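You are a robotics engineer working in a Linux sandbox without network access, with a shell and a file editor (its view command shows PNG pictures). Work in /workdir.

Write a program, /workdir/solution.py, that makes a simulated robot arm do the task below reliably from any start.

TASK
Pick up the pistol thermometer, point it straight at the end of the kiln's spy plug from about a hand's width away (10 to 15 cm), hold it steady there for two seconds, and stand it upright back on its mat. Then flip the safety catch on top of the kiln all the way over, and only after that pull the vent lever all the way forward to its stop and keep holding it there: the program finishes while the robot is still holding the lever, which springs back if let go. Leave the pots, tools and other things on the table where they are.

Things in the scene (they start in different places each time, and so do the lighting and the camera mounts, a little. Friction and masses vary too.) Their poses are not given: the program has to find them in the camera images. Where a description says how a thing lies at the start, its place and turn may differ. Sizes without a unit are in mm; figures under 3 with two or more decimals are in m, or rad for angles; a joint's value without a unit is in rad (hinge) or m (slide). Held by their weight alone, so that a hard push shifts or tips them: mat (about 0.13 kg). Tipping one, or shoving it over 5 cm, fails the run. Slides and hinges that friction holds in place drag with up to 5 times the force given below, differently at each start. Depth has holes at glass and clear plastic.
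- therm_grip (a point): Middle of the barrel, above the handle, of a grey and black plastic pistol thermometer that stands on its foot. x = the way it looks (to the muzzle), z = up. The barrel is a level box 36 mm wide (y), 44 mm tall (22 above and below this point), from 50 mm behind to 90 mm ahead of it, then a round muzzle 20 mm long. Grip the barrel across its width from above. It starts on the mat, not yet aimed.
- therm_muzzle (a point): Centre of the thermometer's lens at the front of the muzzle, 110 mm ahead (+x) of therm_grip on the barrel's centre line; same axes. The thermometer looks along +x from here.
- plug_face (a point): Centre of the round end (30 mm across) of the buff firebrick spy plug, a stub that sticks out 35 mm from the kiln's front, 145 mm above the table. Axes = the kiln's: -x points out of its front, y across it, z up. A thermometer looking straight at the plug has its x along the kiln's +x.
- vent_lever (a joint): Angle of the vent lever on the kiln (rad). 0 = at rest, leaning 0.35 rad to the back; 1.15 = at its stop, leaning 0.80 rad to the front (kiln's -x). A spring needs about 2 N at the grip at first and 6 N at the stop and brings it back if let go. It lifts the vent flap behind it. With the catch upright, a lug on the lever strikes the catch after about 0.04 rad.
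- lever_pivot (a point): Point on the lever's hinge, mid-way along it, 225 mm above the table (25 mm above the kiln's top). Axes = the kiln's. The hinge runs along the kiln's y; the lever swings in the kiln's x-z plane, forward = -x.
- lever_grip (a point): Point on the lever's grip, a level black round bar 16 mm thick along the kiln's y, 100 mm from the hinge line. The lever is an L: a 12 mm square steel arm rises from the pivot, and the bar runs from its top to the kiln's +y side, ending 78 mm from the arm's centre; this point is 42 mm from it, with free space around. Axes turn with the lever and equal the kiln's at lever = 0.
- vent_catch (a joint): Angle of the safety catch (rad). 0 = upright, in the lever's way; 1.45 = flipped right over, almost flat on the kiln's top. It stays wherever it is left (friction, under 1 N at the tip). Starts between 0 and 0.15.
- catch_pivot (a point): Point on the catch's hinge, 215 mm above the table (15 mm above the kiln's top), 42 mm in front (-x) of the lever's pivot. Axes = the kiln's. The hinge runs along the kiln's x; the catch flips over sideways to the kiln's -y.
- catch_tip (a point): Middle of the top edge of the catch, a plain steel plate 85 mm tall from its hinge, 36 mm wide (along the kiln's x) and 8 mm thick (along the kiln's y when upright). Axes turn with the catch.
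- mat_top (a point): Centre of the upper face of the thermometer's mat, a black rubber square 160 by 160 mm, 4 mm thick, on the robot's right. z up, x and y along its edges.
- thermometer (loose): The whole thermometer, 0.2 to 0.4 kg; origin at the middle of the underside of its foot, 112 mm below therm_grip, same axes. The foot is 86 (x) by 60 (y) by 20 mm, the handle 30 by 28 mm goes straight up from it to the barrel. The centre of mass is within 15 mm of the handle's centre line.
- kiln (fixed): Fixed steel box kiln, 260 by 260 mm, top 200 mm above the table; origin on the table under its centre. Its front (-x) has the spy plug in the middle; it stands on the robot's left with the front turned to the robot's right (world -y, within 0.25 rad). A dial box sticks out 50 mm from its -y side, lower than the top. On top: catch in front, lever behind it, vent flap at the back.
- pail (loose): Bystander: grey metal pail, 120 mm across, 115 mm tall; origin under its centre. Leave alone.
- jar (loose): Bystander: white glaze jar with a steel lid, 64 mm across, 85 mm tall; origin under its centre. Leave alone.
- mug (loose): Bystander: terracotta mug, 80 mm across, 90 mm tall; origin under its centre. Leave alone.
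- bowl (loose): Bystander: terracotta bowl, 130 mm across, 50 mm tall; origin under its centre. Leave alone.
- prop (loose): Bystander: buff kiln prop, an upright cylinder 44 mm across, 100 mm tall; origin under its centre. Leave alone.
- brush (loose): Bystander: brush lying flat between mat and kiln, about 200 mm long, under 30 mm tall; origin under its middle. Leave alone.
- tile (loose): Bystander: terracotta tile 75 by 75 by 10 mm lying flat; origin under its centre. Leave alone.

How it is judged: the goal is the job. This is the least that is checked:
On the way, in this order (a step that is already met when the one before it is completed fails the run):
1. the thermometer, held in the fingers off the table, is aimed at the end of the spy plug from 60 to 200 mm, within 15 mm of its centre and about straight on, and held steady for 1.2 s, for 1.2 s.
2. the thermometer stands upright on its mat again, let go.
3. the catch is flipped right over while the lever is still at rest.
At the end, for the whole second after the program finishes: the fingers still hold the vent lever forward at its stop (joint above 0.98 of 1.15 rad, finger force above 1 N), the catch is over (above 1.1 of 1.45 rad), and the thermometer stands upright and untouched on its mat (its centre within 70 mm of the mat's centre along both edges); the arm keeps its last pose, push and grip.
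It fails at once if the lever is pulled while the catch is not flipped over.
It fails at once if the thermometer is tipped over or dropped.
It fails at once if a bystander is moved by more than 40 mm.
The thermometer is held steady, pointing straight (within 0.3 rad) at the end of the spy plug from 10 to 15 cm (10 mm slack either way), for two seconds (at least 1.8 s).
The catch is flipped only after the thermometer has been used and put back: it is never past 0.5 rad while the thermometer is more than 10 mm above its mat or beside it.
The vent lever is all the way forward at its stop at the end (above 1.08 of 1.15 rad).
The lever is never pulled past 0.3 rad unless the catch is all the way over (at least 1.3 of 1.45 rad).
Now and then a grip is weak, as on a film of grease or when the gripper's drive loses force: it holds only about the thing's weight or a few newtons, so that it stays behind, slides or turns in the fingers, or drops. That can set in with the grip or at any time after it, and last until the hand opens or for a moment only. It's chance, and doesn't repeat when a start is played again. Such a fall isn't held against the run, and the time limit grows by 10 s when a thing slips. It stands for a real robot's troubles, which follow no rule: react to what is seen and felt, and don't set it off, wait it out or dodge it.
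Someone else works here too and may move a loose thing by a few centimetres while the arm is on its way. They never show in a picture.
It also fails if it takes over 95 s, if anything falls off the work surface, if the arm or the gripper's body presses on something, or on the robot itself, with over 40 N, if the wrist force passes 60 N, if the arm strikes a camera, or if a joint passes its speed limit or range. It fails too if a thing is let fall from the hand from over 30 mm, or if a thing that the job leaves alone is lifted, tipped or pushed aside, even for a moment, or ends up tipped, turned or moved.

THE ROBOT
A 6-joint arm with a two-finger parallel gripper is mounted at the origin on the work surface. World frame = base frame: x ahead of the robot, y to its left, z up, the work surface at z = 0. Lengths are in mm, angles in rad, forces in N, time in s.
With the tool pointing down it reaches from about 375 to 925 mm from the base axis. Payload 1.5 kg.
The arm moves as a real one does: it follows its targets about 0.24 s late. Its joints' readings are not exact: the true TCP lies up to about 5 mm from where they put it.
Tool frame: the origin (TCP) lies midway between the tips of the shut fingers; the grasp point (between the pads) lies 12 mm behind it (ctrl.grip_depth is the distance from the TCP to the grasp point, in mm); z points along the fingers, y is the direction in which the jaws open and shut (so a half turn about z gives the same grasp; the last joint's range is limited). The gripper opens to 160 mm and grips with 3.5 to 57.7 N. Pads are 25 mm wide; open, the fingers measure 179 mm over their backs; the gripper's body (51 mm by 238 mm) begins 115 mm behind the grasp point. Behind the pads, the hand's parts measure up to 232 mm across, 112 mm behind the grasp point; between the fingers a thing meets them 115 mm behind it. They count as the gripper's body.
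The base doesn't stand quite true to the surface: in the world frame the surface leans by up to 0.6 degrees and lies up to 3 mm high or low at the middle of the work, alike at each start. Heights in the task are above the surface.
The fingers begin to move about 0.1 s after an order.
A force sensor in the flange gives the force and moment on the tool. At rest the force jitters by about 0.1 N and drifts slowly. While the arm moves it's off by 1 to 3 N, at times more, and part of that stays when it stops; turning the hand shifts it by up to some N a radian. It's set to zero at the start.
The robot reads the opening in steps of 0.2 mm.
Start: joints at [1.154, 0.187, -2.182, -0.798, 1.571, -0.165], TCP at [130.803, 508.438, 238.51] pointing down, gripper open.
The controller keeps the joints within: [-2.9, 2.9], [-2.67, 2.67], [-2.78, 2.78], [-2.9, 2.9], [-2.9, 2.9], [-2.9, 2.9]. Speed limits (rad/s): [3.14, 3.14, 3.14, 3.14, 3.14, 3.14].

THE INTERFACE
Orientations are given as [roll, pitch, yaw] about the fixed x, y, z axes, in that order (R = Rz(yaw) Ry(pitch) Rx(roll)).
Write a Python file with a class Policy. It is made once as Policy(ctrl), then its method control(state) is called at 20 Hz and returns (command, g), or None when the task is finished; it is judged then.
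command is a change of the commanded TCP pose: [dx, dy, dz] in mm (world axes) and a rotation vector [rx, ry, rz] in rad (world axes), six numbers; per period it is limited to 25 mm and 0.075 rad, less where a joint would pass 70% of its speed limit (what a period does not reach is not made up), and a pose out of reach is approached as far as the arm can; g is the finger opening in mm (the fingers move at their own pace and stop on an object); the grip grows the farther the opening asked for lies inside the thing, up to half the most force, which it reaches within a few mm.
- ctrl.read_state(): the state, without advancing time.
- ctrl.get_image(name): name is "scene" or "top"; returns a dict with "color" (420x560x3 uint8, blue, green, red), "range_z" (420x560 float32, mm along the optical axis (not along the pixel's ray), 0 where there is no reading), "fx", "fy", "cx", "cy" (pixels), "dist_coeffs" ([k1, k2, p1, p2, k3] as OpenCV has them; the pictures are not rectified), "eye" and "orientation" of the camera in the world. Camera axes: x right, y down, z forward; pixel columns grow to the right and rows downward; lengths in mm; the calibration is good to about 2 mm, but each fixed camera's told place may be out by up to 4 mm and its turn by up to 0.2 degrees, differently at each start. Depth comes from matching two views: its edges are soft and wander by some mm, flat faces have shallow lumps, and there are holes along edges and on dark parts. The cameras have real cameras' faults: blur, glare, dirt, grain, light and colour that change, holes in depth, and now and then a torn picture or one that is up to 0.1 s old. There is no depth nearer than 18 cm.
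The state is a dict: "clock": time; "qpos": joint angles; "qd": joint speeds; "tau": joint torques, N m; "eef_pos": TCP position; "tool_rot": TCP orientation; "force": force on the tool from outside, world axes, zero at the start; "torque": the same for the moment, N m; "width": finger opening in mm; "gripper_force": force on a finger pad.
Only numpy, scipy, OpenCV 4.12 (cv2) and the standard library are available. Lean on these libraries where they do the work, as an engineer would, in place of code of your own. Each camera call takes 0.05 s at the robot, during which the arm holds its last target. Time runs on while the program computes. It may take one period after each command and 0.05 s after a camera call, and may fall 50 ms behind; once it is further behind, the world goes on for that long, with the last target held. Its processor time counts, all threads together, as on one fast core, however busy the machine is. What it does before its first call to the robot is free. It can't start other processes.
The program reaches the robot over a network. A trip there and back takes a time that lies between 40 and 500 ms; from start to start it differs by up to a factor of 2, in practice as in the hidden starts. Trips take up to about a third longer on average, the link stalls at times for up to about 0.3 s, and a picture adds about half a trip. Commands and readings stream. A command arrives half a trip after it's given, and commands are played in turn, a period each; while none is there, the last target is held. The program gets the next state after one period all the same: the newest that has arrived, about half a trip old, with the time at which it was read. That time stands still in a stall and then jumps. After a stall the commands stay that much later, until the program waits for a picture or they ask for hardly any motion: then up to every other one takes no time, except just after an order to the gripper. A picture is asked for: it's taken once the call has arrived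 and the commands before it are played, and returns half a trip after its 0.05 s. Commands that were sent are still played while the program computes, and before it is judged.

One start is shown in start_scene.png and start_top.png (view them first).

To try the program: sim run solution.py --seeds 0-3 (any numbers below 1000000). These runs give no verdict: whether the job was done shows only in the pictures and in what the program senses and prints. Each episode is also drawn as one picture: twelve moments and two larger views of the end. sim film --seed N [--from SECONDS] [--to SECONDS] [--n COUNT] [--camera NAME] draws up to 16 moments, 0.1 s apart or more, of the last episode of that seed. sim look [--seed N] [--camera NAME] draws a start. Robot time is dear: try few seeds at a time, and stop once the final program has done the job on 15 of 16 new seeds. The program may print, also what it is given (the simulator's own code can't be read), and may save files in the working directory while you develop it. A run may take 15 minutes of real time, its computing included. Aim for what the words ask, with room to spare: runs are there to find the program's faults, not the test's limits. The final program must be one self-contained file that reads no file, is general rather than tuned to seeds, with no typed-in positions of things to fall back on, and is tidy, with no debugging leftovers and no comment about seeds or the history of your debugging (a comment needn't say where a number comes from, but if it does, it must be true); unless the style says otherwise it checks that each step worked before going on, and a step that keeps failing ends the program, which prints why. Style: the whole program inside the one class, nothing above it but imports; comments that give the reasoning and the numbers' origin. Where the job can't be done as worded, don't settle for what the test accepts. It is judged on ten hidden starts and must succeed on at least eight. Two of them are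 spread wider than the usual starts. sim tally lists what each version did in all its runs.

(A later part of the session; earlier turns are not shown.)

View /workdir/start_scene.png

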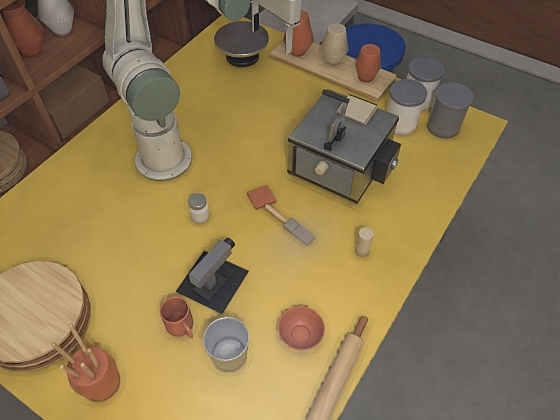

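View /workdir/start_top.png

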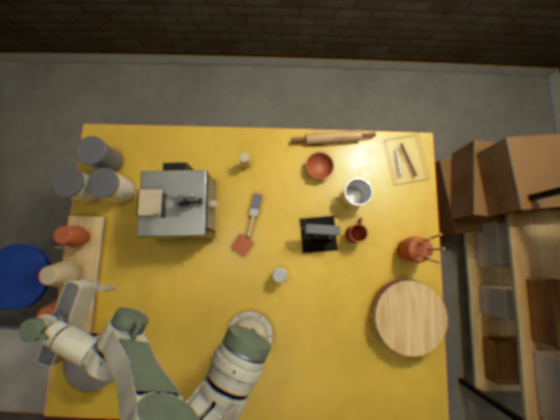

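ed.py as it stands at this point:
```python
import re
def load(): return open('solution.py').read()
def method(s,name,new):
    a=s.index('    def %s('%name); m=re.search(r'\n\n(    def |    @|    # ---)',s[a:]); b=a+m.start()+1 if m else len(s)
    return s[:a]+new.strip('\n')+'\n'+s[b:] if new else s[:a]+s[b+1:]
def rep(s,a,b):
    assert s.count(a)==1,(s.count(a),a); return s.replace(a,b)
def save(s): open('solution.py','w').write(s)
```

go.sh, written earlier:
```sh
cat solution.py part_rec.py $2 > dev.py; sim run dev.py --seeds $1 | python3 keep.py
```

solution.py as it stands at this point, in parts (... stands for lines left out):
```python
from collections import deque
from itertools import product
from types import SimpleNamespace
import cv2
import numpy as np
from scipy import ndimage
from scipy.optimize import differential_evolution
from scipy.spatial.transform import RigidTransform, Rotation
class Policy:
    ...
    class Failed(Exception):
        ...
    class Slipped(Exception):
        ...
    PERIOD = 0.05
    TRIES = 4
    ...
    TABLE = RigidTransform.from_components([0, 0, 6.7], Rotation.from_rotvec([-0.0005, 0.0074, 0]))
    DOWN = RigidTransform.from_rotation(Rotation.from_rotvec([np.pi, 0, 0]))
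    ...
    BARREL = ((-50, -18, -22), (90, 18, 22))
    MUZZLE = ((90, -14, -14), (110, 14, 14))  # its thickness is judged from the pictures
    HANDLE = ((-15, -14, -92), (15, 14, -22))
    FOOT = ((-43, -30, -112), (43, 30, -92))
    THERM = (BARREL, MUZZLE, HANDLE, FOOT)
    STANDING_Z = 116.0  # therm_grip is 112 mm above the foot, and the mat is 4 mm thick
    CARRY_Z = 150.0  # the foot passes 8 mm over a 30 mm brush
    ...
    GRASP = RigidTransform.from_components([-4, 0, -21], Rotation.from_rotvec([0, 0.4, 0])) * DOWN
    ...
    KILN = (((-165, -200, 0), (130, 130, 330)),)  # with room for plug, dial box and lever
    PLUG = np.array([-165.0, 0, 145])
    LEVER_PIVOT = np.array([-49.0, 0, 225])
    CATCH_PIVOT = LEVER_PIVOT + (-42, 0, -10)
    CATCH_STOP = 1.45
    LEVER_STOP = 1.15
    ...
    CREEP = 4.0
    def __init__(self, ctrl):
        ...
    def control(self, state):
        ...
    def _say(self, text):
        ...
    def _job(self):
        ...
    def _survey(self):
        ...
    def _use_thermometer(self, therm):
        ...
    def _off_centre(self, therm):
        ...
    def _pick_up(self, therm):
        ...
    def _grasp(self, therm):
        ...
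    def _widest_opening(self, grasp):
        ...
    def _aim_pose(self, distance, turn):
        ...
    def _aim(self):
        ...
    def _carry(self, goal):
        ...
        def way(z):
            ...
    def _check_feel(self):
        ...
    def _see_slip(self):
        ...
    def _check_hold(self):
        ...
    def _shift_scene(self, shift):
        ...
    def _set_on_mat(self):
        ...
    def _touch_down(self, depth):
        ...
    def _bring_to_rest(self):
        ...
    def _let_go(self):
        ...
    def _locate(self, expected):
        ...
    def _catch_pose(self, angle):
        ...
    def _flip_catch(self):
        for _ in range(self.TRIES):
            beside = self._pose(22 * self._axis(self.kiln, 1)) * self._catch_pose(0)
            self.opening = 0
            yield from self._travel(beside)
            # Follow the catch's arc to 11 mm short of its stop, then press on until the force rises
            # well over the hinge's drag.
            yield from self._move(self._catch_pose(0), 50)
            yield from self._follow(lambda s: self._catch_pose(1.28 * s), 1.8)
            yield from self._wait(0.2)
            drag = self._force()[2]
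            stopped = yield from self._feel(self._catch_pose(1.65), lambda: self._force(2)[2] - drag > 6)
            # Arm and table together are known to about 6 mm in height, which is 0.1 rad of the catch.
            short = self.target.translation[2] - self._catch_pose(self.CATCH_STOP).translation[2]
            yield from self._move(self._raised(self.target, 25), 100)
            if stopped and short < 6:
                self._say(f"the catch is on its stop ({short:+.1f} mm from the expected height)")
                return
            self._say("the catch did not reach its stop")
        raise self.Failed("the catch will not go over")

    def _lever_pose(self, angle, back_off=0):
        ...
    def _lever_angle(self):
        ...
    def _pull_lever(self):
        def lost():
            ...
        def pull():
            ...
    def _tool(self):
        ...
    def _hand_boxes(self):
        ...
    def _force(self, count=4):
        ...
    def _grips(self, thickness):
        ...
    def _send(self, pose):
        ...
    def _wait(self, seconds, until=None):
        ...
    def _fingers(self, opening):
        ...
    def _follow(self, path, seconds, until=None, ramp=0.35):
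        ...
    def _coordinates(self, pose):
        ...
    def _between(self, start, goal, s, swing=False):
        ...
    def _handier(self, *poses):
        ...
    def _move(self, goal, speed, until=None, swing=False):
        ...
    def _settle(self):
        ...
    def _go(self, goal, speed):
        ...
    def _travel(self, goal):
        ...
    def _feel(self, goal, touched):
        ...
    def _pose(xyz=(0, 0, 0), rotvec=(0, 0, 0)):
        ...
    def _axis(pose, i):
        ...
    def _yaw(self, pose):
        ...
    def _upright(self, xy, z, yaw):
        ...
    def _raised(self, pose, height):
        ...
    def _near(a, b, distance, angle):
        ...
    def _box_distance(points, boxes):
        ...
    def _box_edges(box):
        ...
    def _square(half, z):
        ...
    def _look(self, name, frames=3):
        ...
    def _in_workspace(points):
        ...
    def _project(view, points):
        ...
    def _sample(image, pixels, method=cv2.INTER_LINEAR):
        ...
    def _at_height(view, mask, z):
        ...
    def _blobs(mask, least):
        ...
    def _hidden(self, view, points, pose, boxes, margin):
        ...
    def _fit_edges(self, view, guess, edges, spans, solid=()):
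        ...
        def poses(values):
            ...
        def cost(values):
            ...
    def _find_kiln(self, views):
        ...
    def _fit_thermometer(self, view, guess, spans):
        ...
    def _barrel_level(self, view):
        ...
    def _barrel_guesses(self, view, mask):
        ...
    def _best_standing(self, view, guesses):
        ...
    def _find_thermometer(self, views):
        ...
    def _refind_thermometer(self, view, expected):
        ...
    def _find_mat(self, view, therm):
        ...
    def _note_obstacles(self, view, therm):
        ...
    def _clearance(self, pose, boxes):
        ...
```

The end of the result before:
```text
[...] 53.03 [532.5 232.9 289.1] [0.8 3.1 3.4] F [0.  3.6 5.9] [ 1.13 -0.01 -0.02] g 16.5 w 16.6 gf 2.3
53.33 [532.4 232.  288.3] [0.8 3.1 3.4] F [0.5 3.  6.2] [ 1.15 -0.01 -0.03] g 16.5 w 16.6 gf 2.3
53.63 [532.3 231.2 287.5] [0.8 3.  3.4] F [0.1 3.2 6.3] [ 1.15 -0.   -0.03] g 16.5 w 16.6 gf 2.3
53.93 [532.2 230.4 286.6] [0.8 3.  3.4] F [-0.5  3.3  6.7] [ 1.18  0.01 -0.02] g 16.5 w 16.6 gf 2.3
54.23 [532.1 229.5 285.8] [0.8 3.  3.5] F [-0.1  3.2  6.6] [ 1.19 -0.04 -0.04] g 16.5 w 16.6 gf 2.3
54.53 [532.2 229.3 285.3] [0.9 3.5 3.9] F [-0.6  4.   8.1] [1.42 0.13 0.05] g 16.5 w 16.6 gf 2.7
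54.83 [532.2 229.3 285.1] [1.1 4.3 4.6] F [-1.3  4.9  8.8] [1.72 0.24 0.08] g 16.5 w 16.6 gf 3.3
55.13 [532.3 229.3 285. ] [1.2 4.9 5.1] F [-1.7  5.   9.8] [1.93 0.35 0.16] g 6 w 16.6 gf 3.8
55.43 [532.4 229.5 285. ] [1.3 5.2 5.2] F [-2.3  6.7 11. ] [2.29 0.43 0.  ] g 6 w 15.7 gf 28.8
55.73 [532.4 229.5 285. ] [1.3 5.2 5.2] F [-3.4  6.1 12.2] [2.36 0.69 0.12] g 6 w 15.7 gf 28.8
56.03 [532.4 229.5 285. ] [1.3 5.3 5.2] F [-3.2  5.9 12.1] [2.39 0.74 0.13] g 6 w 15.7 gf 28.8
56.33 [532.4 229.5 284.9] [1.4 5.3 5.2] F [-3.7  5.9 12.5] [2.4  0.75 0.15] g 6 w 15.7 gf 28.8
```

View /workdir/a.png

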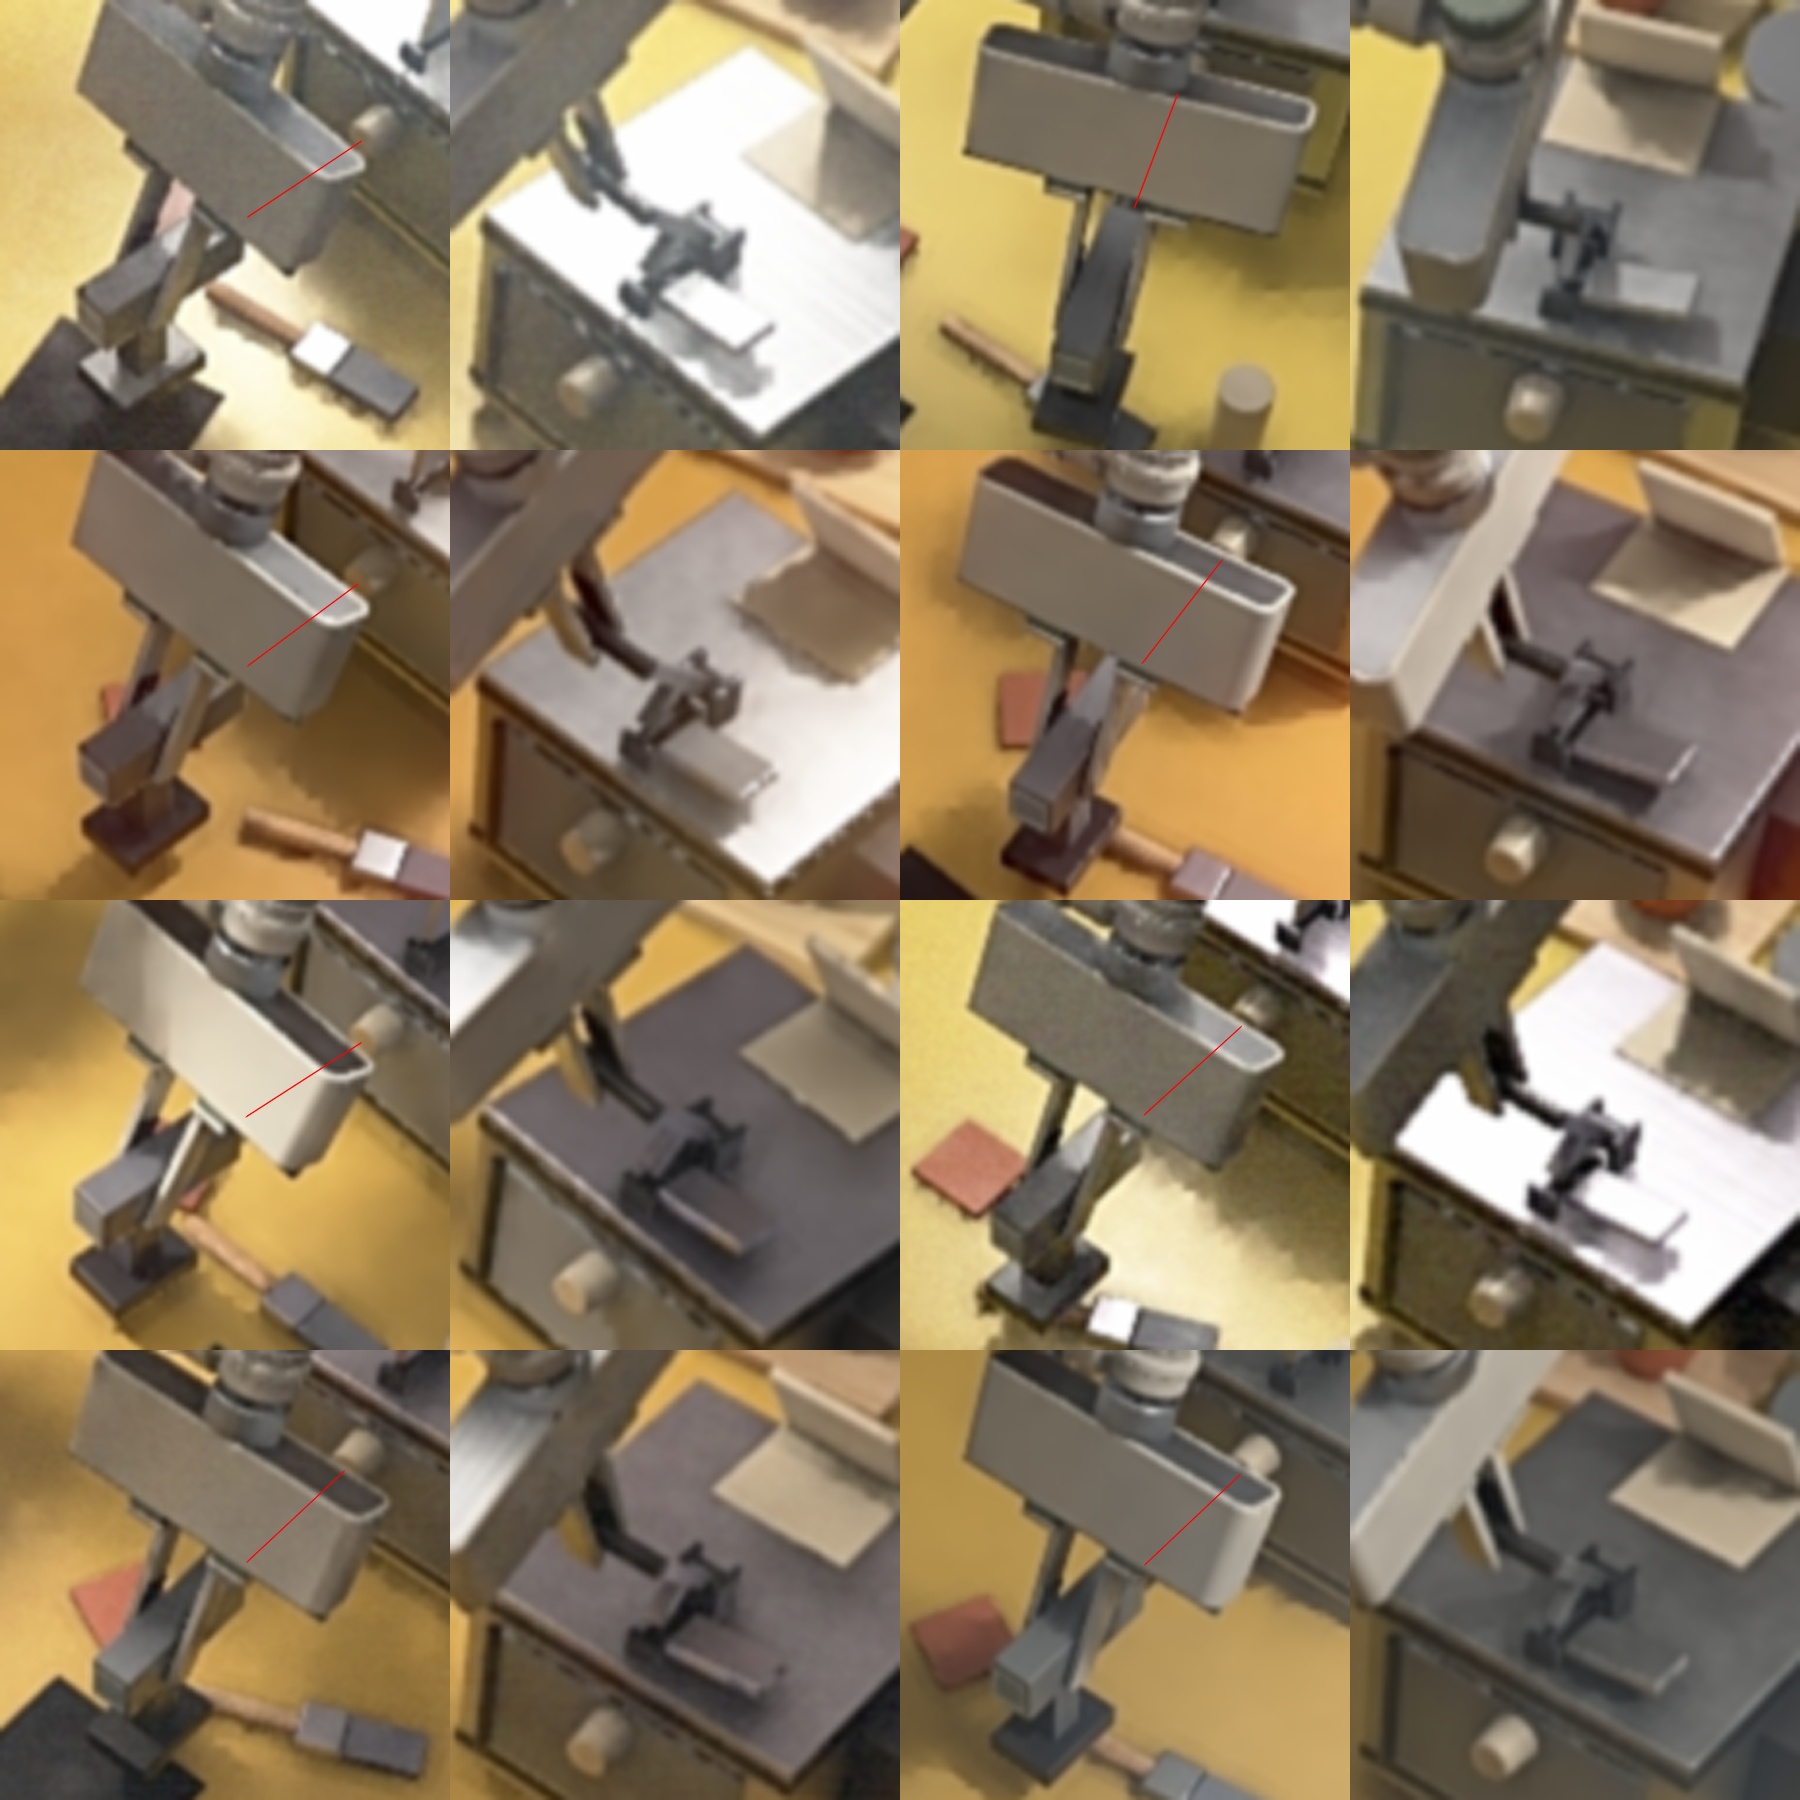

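```bash
cd /workdir; python3 - <<'E'
from ed import *
s=load()
s=rep(s,'''            yield from self._travel(beside)
''','''            yield from self._travel(beside)
            empty = self._force()
''')
s=rep(s,'''            drag = self._force()[2]
            stopped = yield from self._feel(self._catch_pose(1.65), lambda: self._force(2)[2] - drag > 6)
            # Arm and table together are known to about 6 mm in height, which is 0.1 rad of the catch.
''','''            drag = np.linalg.norm(self._force() - empty)
            stopped = yield from self._feel(self._catch_pose(1.65), lambda: (self._force(2) - empty)[2] > drag + 5)
            # The arm knows its height to 5 mm, which is 0.08 rad of the catch.
''')
s=rep(s,"self._raised(self.target, 25), 100)\n            if stopped and short < 6","self._raised(self.target, 100), 300)\n            if stopped and short < 5")
save(s)
E
cat > part_inj.py <<'E'


_Rec = Policy
class Policy(_Rec):
    t0 = None; done = False; n = 0
    def control(s, st):
        out = super().control(st)
        if out is None: return None
        if s.t0 is None and s.squeeze:
            r = np.random.default_rng(int(s.mat.translation[0] // 5)); s.t0 = st['clock'] + r.uniform(2.5, 12); s.len = r.choice([2, 999, 999])
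        if s.t0 and not s.done and st['clock'] > s.t0:
            if s.n == 0: s._say('INJECT %d' % s.len)
            s.n += 1
            if out[1] > 40 or s.n > s.len: s.done = True
            else: return out[0], 36.3
        return out
E
bash go.sh 20-27 part_inj.py | grep -v drawn
```

```text
seed 20: ran (74.58 s, 3.65 s of it while the program computed)
  peaks (forces smoothed over 0.04 s; joint_speed as a share of its limit): {'wrist_N': 15.8, 'joint_speed': 0.42}
  printed:
      8.8 s:   refind [1.2 0.2 0. ] -0.013
     10.9 s:   refind [0. 0. 0.] 0.000
     13.9 s:   hold False kept [0.1 0.4] free [ 1.2  2.  -4.1] pitch -0.020 gain 1.015 shift [-3.1  2.5] g 28.8
     19.0 s:   hold False kept [-0.6  1.6] free [ 3.9  2.7 -7.6] pitch -0.014 gain 0.997 shift [-2.2  2.5] g 28.8
     22.4 s:   hold False kept [-0.9  0.6] free [ 1.8  1.5 -4.1] pitch -0.010 gain 1.009 shift [-1.8  2.5] g 28.8
     22.4 s: held on the plug for 2 s from 125 mm
     23.7 s: INJECT 999
     24.0 s: slip: the grip fell from 29 to 0 N
     24.5 s:   hold True kept [ 1.9 -5. ] free [  1.    3.6 -35.1] pitch -0.002 gain 1.812 shift [-1.8  2.5] g 0.3
     28.4 s:   refind [ 0.5 -0.4  0. ] -0.009
     30.5 s:   refind [-0.1  0.1  0. ] 0.005
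     32.6 s:   refind [-0.1  0.   0. ] 0.002
     35.7 s:   hold False kept [0.1 0.4] free [ 2.5  1.9 -5.9] pitch -0.005 gain 0.994 shift [-0.9  2.5] g 28.7
     40.4 s:   hold False kept [ 0.1 -0.9] free [-0.6 -0.4  0.8] pitch -0.006 gain 1.021 shift [-1.5  2.5] g 28.7
     47.4 s:   refind [-1.3 -2.2  0. ] 0.002
     47.4 s: the thermometer stands on its mat
     58.8 s: the catch is on its stop (+0.6 mm from the expected height)
     72.3 s: holding the lever on its stop (1.14 rad by the arm, 13 N)
seed 21: ran (82.81 s, 4.2 s of it while the program computed)
  peaks (forces smoothed over 0.04 s; joint_speed as a share of its limit): {'wrist_N': 15.16, 'joint_speed': 0.4}
  printed:
      8.8 s:   refind [0.1 0.4 0. ] 0.005
     10.9 s:   refind [ 0.1 -0.5  0. ] -0.011
     14.0 s:   hold False kept [1.2 0.7] free [ 1.2  1.5 -4.4] pitch -0.023 gain 1.013 shift [-1.7  0.6] g 28.6
     16.4 s: INJECT 999
     16.7 s: slip: the grip fell from 29 to 0 N
     17.4 s:   hold True kept [-2. -5.] free [ -1.3   9.2 -47.1] pitch -0.011 gain 1.741 shift [-1.7  0.6] g 0.6
     21.5 s:   refind [-5.7 -4.5  0. ] 0.046
     23.6 s:   refind [-2.  -1.5  4. ] -0.007
     25.8 s:   refind [ 0.3 -0.3  0. ] 0.008
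     28.9 s:   hold False kept [0.2 0.2] free [ 1.9  1.7 -4.7] pitch 0.001 gain 0.999 shift [-0.7  0.5] g 28.6
     31.9 s:   hold False kept [-0.1  2.1] free [ 0.2  0.1 -0.3] pitch 0.001 gain 0.993 shift [0.5 0.2] g 28.6
     35.4 s:   hold False kept [-0.7  0.8] free [0. 0. 0.] pitch -0.000 gain 0.993 shift [1.  0.2] g 28.6
     35.4 s: held on the plug for 2 s from 125 mm
     40.7 s:   hold False kept [ 0.2 -1.8] free [-1.7 -2.6  6.1] pitch 0.006 gain 1.006 shift [-0.1  0.4] g 28.6
     46.8 s:   refind None
     46.8 s: lost sight of the thermometer; moving the arm out of the view
     51.9 s: the thermometer stands on its mat
     64.8 s: the catch is on its stop (+0.3 mm from the expected height)
     80.5 s: holding the lever on its stop (1.22 rad by the arm, 13 N)
seed 22: ran (96.28 s, 4.53 s of it while the program computed)
  peaks (forces smoothed over 0.04 s; joint_speed as a share of its limit): {'wrist_N': 16.45, 'joint_speed': 0.42}
  printed:
      9.0 s:   refind [-0.3  0.2  0. ] -0.008
     11.1 s:   refind [ 0.1 -0.3  0. ] -0.009
     14.3 s:   hold False kept [0.2 0.1] free [-1.6 -1.7  3.6] pitch -0.025 gain 1.015 shift [ 5.3 -1.2] g 28.8
     18.0 s:   hold False kept [ 0.9 -0.3] free [-1.3 -0.5  1.5] pitch -0.007 gain 1.004 shift [ 5.1 -1.2] g 28.8
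     21.4 s:   hold False kept [ 0.5 -0.1] free [-0.8 -0.2  0.8] pitch -0.007 gain 1.002 shift [ 5.1 -1.2] g 28.8
     21.4 s: held on the plug for 2 s from 125 mm
     23.2 s: INJECT 999
     23.5 s: slip: the grip fell from 29 to 7 N
     24.0 s:   hold True kept [-2. -5.] free [  6.6   0.  -15.4] pitch 0.020 gain 1.298 shift [ 5.1 -1.2] g 0.0
     28.4 s:   hold True kept [-0.9  5. ] free [-0.2 -0.1  9.6] pitch -0.325 gain 1.148 shift [ 5.1 -1.2] g 0.0
     36.0 s: slip: the thermometer gives way instead of pressing on the mat
     36.3 s:   hold True kept [ 2. -5.] free [ -0.3   4.1 -22.1] pitch 0.597 gain 1.382 shift [ 5.1 -1.2] g 0.0
     41.8 s:   refind None
     41.8 s: lost sight of the thermometer; moving the arm out of the view
     53.2 s:   refind [-0.6  1.1  0. ] -0.020
     55.3 s:   refind [ 1.5 -0.5  0. ] 0.025
     58.4 s:   hold True kept [-0.1 -0.6] free [ 4.1 -0.3  1. ] pitch 0.058 gain 1.071 shift [ 5.1 -1.2] g 28.8
     58.4 s: slip: the thermometer has moved in the fingers
     59.3 s:   hold False kept [ 0.1 -0.1] free [ 4.4  2.7 -7.8] pitch -0.001 gain 1.005 shift [ 5.1 -1.2] g 28.8
     63.6 s:   hold False kept [-0.  -0.3] free [ 1.6  3.2 -7. ] pitch -0.060 gain 1.031 shift [ 4.9 -1.3] g 28.8
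     69.0 s:   refind [ 0.4 -0.1  0. ] 0.032
     69.0 s: the thermometer stands on its mat
     80.3 s: the catch is on its stop (+0.4 mm from the expected height)
     93.9 s: holding the lever on its stop (1.15 rad by the arm, 13 N)
seed 23: ran (85.98 s, 4.08 s of it while the program computed)
  peaks (forces smoothed over 0.04 s; joint_speed as a share of its limit): {'wrist_N': 15.63, 'joint_speed': 0.4}
  printed:
      8.9 s:   refind [-0.2  0.1  0. ] 0.002
     11.0 s:   refind [ 0.  -0.2  0. ] -0.002
     12.9 s: slip: the grip fell from 29 to 26 N
     13.4 s:   hold False kept [-0.5  0. ] free [ 1.1  1.7 -3.9] pitch 0.007 gain 1.010 shift [-0.3 -1.5] g 26.0
     17.0 s:   refind [-0.2  1.   0. ] 0.016
     18.6 s:   refind [ 0.1 -0.2  0. ] -0.001
     20.6 s:   refind [-0.  -0.3  0. ] -0.012
     21.3 s: INJECT 999
     25.0 s:   hold True kept [-2. -5.] free [  3.3   8.8 -41.8] pitch -0.006 gain 1.384 shift [-0.3 -1.5] g 0.0
     25.0 s: slip: the thermometer has moved in the fingers
     25.9 s:   hold False kept [-0.4 -0. ] free [ 1.1  2.2 -4.6] pitch 0.000 gain 1.007 shift [-0.3 -1.5] g 0.2
     31.3 s:   refind [-1.8 -3.3  0. ] 0.003
     33.1 s:   refind [0.1 0.  0. ] 0.003
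     35.3 s:   refind [-0.1 -0.3  0. ] -0.007
     38.5 s:   hold False kept [-0.7 -0.1] free [ 0.2  1.8 -3.7] pitch -0.036 gain 1.036 shift [-0.5 -1.5] g 28.7
     43.3 s:   hold False kept [-0.2  2. ] free [ 2.1  2.6 -4.9] pitch -0.006 gain 1.003 shift [ 0.7 -1.7] g 28.7
     46.8 s:   hold False kept [-0.5  0.5] free [ 3.2  4.1 -7.8] pitch -0.011 gain 1.005 shift [ 1.  -1.7] g 28.7
     46.8 s: held on the plug for 2 s from 125 mm
     51.8 s:   hold False kept [ 0.2 -1.4] free [  3.2   5.7 -13.4] pitch -0.013 gain 1.021 shift [ 0.1 -1.6] g 28.7
     58.0 s:   refind [-0. -0.  0.] 0.005
     58.0 s: the thermometer stands on its mat
     69.5 s: the catch is on its stop (+0.3 mm from the expected height)
     83.6 s: holding the lever on its stop (1.16 rad by the arm, 12 N)
seed 24: ran (80.23 s, 3.49 s of it while the program computed)
  peaks (forces smoothed over 0.04 s; joint_speed as a share of its limit): {'wrist_N': 15.53, 'joint_speed': 0.42}
  printed:
      8.7 s:   refind [-1.5  0.2  0. ] 0.007
     10.7 s:   refind [-0.6 -0.5  0. ] 0.004
     12.4 s: slip: the grip fell from 30 to 6 N
     12.8 s:   hold False kept [-0.3 -1.2] free [ 2.5  4.  -7.6] pitch -0.040 gain 1.045 shift [0.8 2.9] g 5.6
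     18.1 s:   refind [0.9 0.2 0. ] 0.008
     19.5 s:   refind [0.  0.1 0. ] 0.001
     21.5 s:   refind [-0.3 -0.7  0. ] -0.012
     23.4 s: INJECT 999
     23.7 s: slip: the grip fell from 29 to 1 N
     24.3 s:   hold True kept [-1.9 -2.5] free [  3.6   6.8 -35. ] pitch -0.040 gain 1.441 shift [0.9 2.9] g 0.2
     29.5 s:   refind [-2.1 -2.5  0. ] 0.008
     31.1 s:   refind [-0.2  0.   0. ] 0.000
     33.0 s:   refind [-0.2 -0.5  0. ] -0.018
     35.9 s:   hold False kept [ 0.3 -0.2] free [ 1.4  2.7 -5.9] pitch -0.008 gain 1.011 shift [0.9 2.9] g 28.7
     39.7 s:   hold False kept [1.2 0.1] free [ 1.7  1.1 -3.3] pitch 0.007 gain 1.011 shift [1.  2.9] g 28.7
     43.1 s:   hold False kept [0.5 0.1] free [0.2 0.  0. ] pitch 0.009 gain 1.005 shift [1.1 2.9] g 28.7
     43.1 s: held on the plug for 2 s from 125 mm
     47.2 s:   hold False kept [-0.8 -1.5] free [ 1.1  1.2 -3. ] pitch -0.016 gain 1.014 shift [0.2 2.9] g 28.7
     53.3 s:   refind [ 0.4 -0.8  0. ] 0.002
     53.3 s: the thermometer stands on its mat
     64.4 s: the catch is on its stop (+0.3 mm from the expected height)
     78.2 s: holding the lever on its stop (1.17 rad by the arm, 14 N)
seed 25: stopped at 20.74 s: the arm or the gripper's body pressed on something with over 40 N (arm forearm on jar_c2) (20.74 s, 2.17 s of it while the program computed)
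  peaks (forces smoothed over 0.04 s; joint_speed as a share of its limit): {'wrist_N': 4.7, 'joint_speed': 0.33}
  printed:
      8.8 s:   refind [ 0. -0.  0.] 0.002
     10.9 s:   refind [-0.1  0.3  0. ] 0.017
     13.9 s:   hold True kept [ 0.1 -1.2] free [  0.3   2.  -12. ] pitch -0.402 gain 1.087 shift [-1.6  3.1] g 28.8
     13.9 s: slip: the thermometer has moved in the fingers
     14.8 s:   hold False kept [-0.3  0.1] free [-0.  -0.1  2.1] pitch -0.013 gain 1.000 shift [-1.6  3.1] g 28.8
     19.6 s:   hold True kept [-2.   1.2] free [6.7 0.1 4.9] pitch -0.483 gain 1.054 shift [-1.6  3.1] g 28.8
seed 26: ran (60.48 s, 2.78 s of it while the program computed)
  peaks (forces smoothed over 0.04 s; joint_speed as a share of its limit): {'wrist_N': 15.5, 'joint_speed': 0.42}
  printed:
      9.0 s:   refind [ 0.1 -0.1  0. ] -0.008
     10.9 s:   refind [0.1 0.3 0. ] 0.001
     13.8 s:   hold False kept [1.4 0.9] free [ 0.8  1.8 -4.8] pitch -0.011 gain 1.010 shift [1.4 0.1] g 28.7
     17.5 s:   hold False kept [ 0.4 -0.6] free [ 1.1  0.5 -2.3] pitch -0.008 gain 1.005 shift [1.1 0. ] g 28.7
     20.9 s:   hold False kept [ 0.2 -0.1] free [ 3.9  1.9 -7.2] pitch -0.005 gain 1.003 shift [1. 0.] g 28.7
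     20.9 s: held on the plug for 2 s from 125 mm
     22.5 s: INJECT 2
     22.8 s: slip: the grip fell from 29 to 16 N
     23.3 s:   hold False kept [ 0.1 -0.4] free [ 3.2  1.9 -6.8] pitch -0.008 gain 1.008 shift [0.8 0. ] g 28.7
     27.6 s:   hold False kept [ 0.3 -1.4] free [ 0.2 -0.3  3.9] pitch -0.047 gain 1.038 shift [-0.  -0.1] g 28.7
     33.6 s:   refind [ 0.3 -1.2  0. ] -0.002
     33.6 s: the thermometer stands on its mat
     44.8 s: the catch is on its stop (+0.3 mm from the expected height)
     58.5 s: holding the lever on its stop (1.16 rad by the arm, 13 N)
seed 27: ran (73.19 s, 3.51 s of it while the program computed)
  peaks (forces smoothed over 0.04 s; joint_speed as a share of its limit): {'wrist_N': 14.47, 'joint_speed': 0.41}
  printed:
      8.8 s:   refind [0.  0.6 0. ] 0.011
     10.8 s:   refind [ 0.1 -0.7  0. ] -0.015
     13.6 s:   hold False kept [0.6 0.3] free [ 2.8  4.2 -8.8] pitch -0.000 gain 1.004 shift [-2.  -0.6] g 28.5
     16.8 s:   hold False kept [-0.1  0.4] free [  5.4   4.3 -10.5] pitch 0.001 gain 1.003 shift [-1.7 -0.6] g 28.5
     19.7 s: INJECT 999
     20.0 s: slip: the grip fell from 29 to 5 N
     21.3 s:   hold True kept [ 0.6 -5. ] free [ -1.9   8.1 -48.3] pitch -0.018 gain 2.130 shift [-1.7 -0.6] g 0.6
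     24.6 s:   refind [-6.8 -5.5  0. ] 0.003
     26.6 s:   refind [0.2 0.3 0. ] 0.003
     28.6 s:   refind [0.2 0.2 0. ] 0.004
     31.5 s:   hold False kept [-0.  -0.2] free [ 4.6  3.7 -9.5] pitch 0.003 gain 1.006 shift [-1.1 -0.7] g 28.6
     32.8 s:   hold False kept [-0.5  0.2] free [  5.3   4.2 -10.5] pitch 0.000 gain 1.006 shift [-1.  -0.7] g 28.6
     36.1 s:   hold False kept [-0.4  0. ] free [ 3.6  3.  -7. ] pitch 0.000 gain 1.007 shift [-1.  -0.7] g 28.6
     36.1 s: held on the plug for 2 s from 125 mm
     39.9 s:   hold False kept [-0.8 -1.5] free [ 1.9  1.3 -4.5] pitch -0.003 gain 1.014 shift [-1.9 -0.6] g 28.6
     46.7 s:   refind [-1.8 -0.9  0. ] -0.015
     46.7 s: the thermometer stands on its mat
     57.5 s: the catch is on its stop (+0.6 mm from the expected height)
     71.2 s: holding the lever on its stop (1.16 rad by the arm, 13 N)
8 run
```

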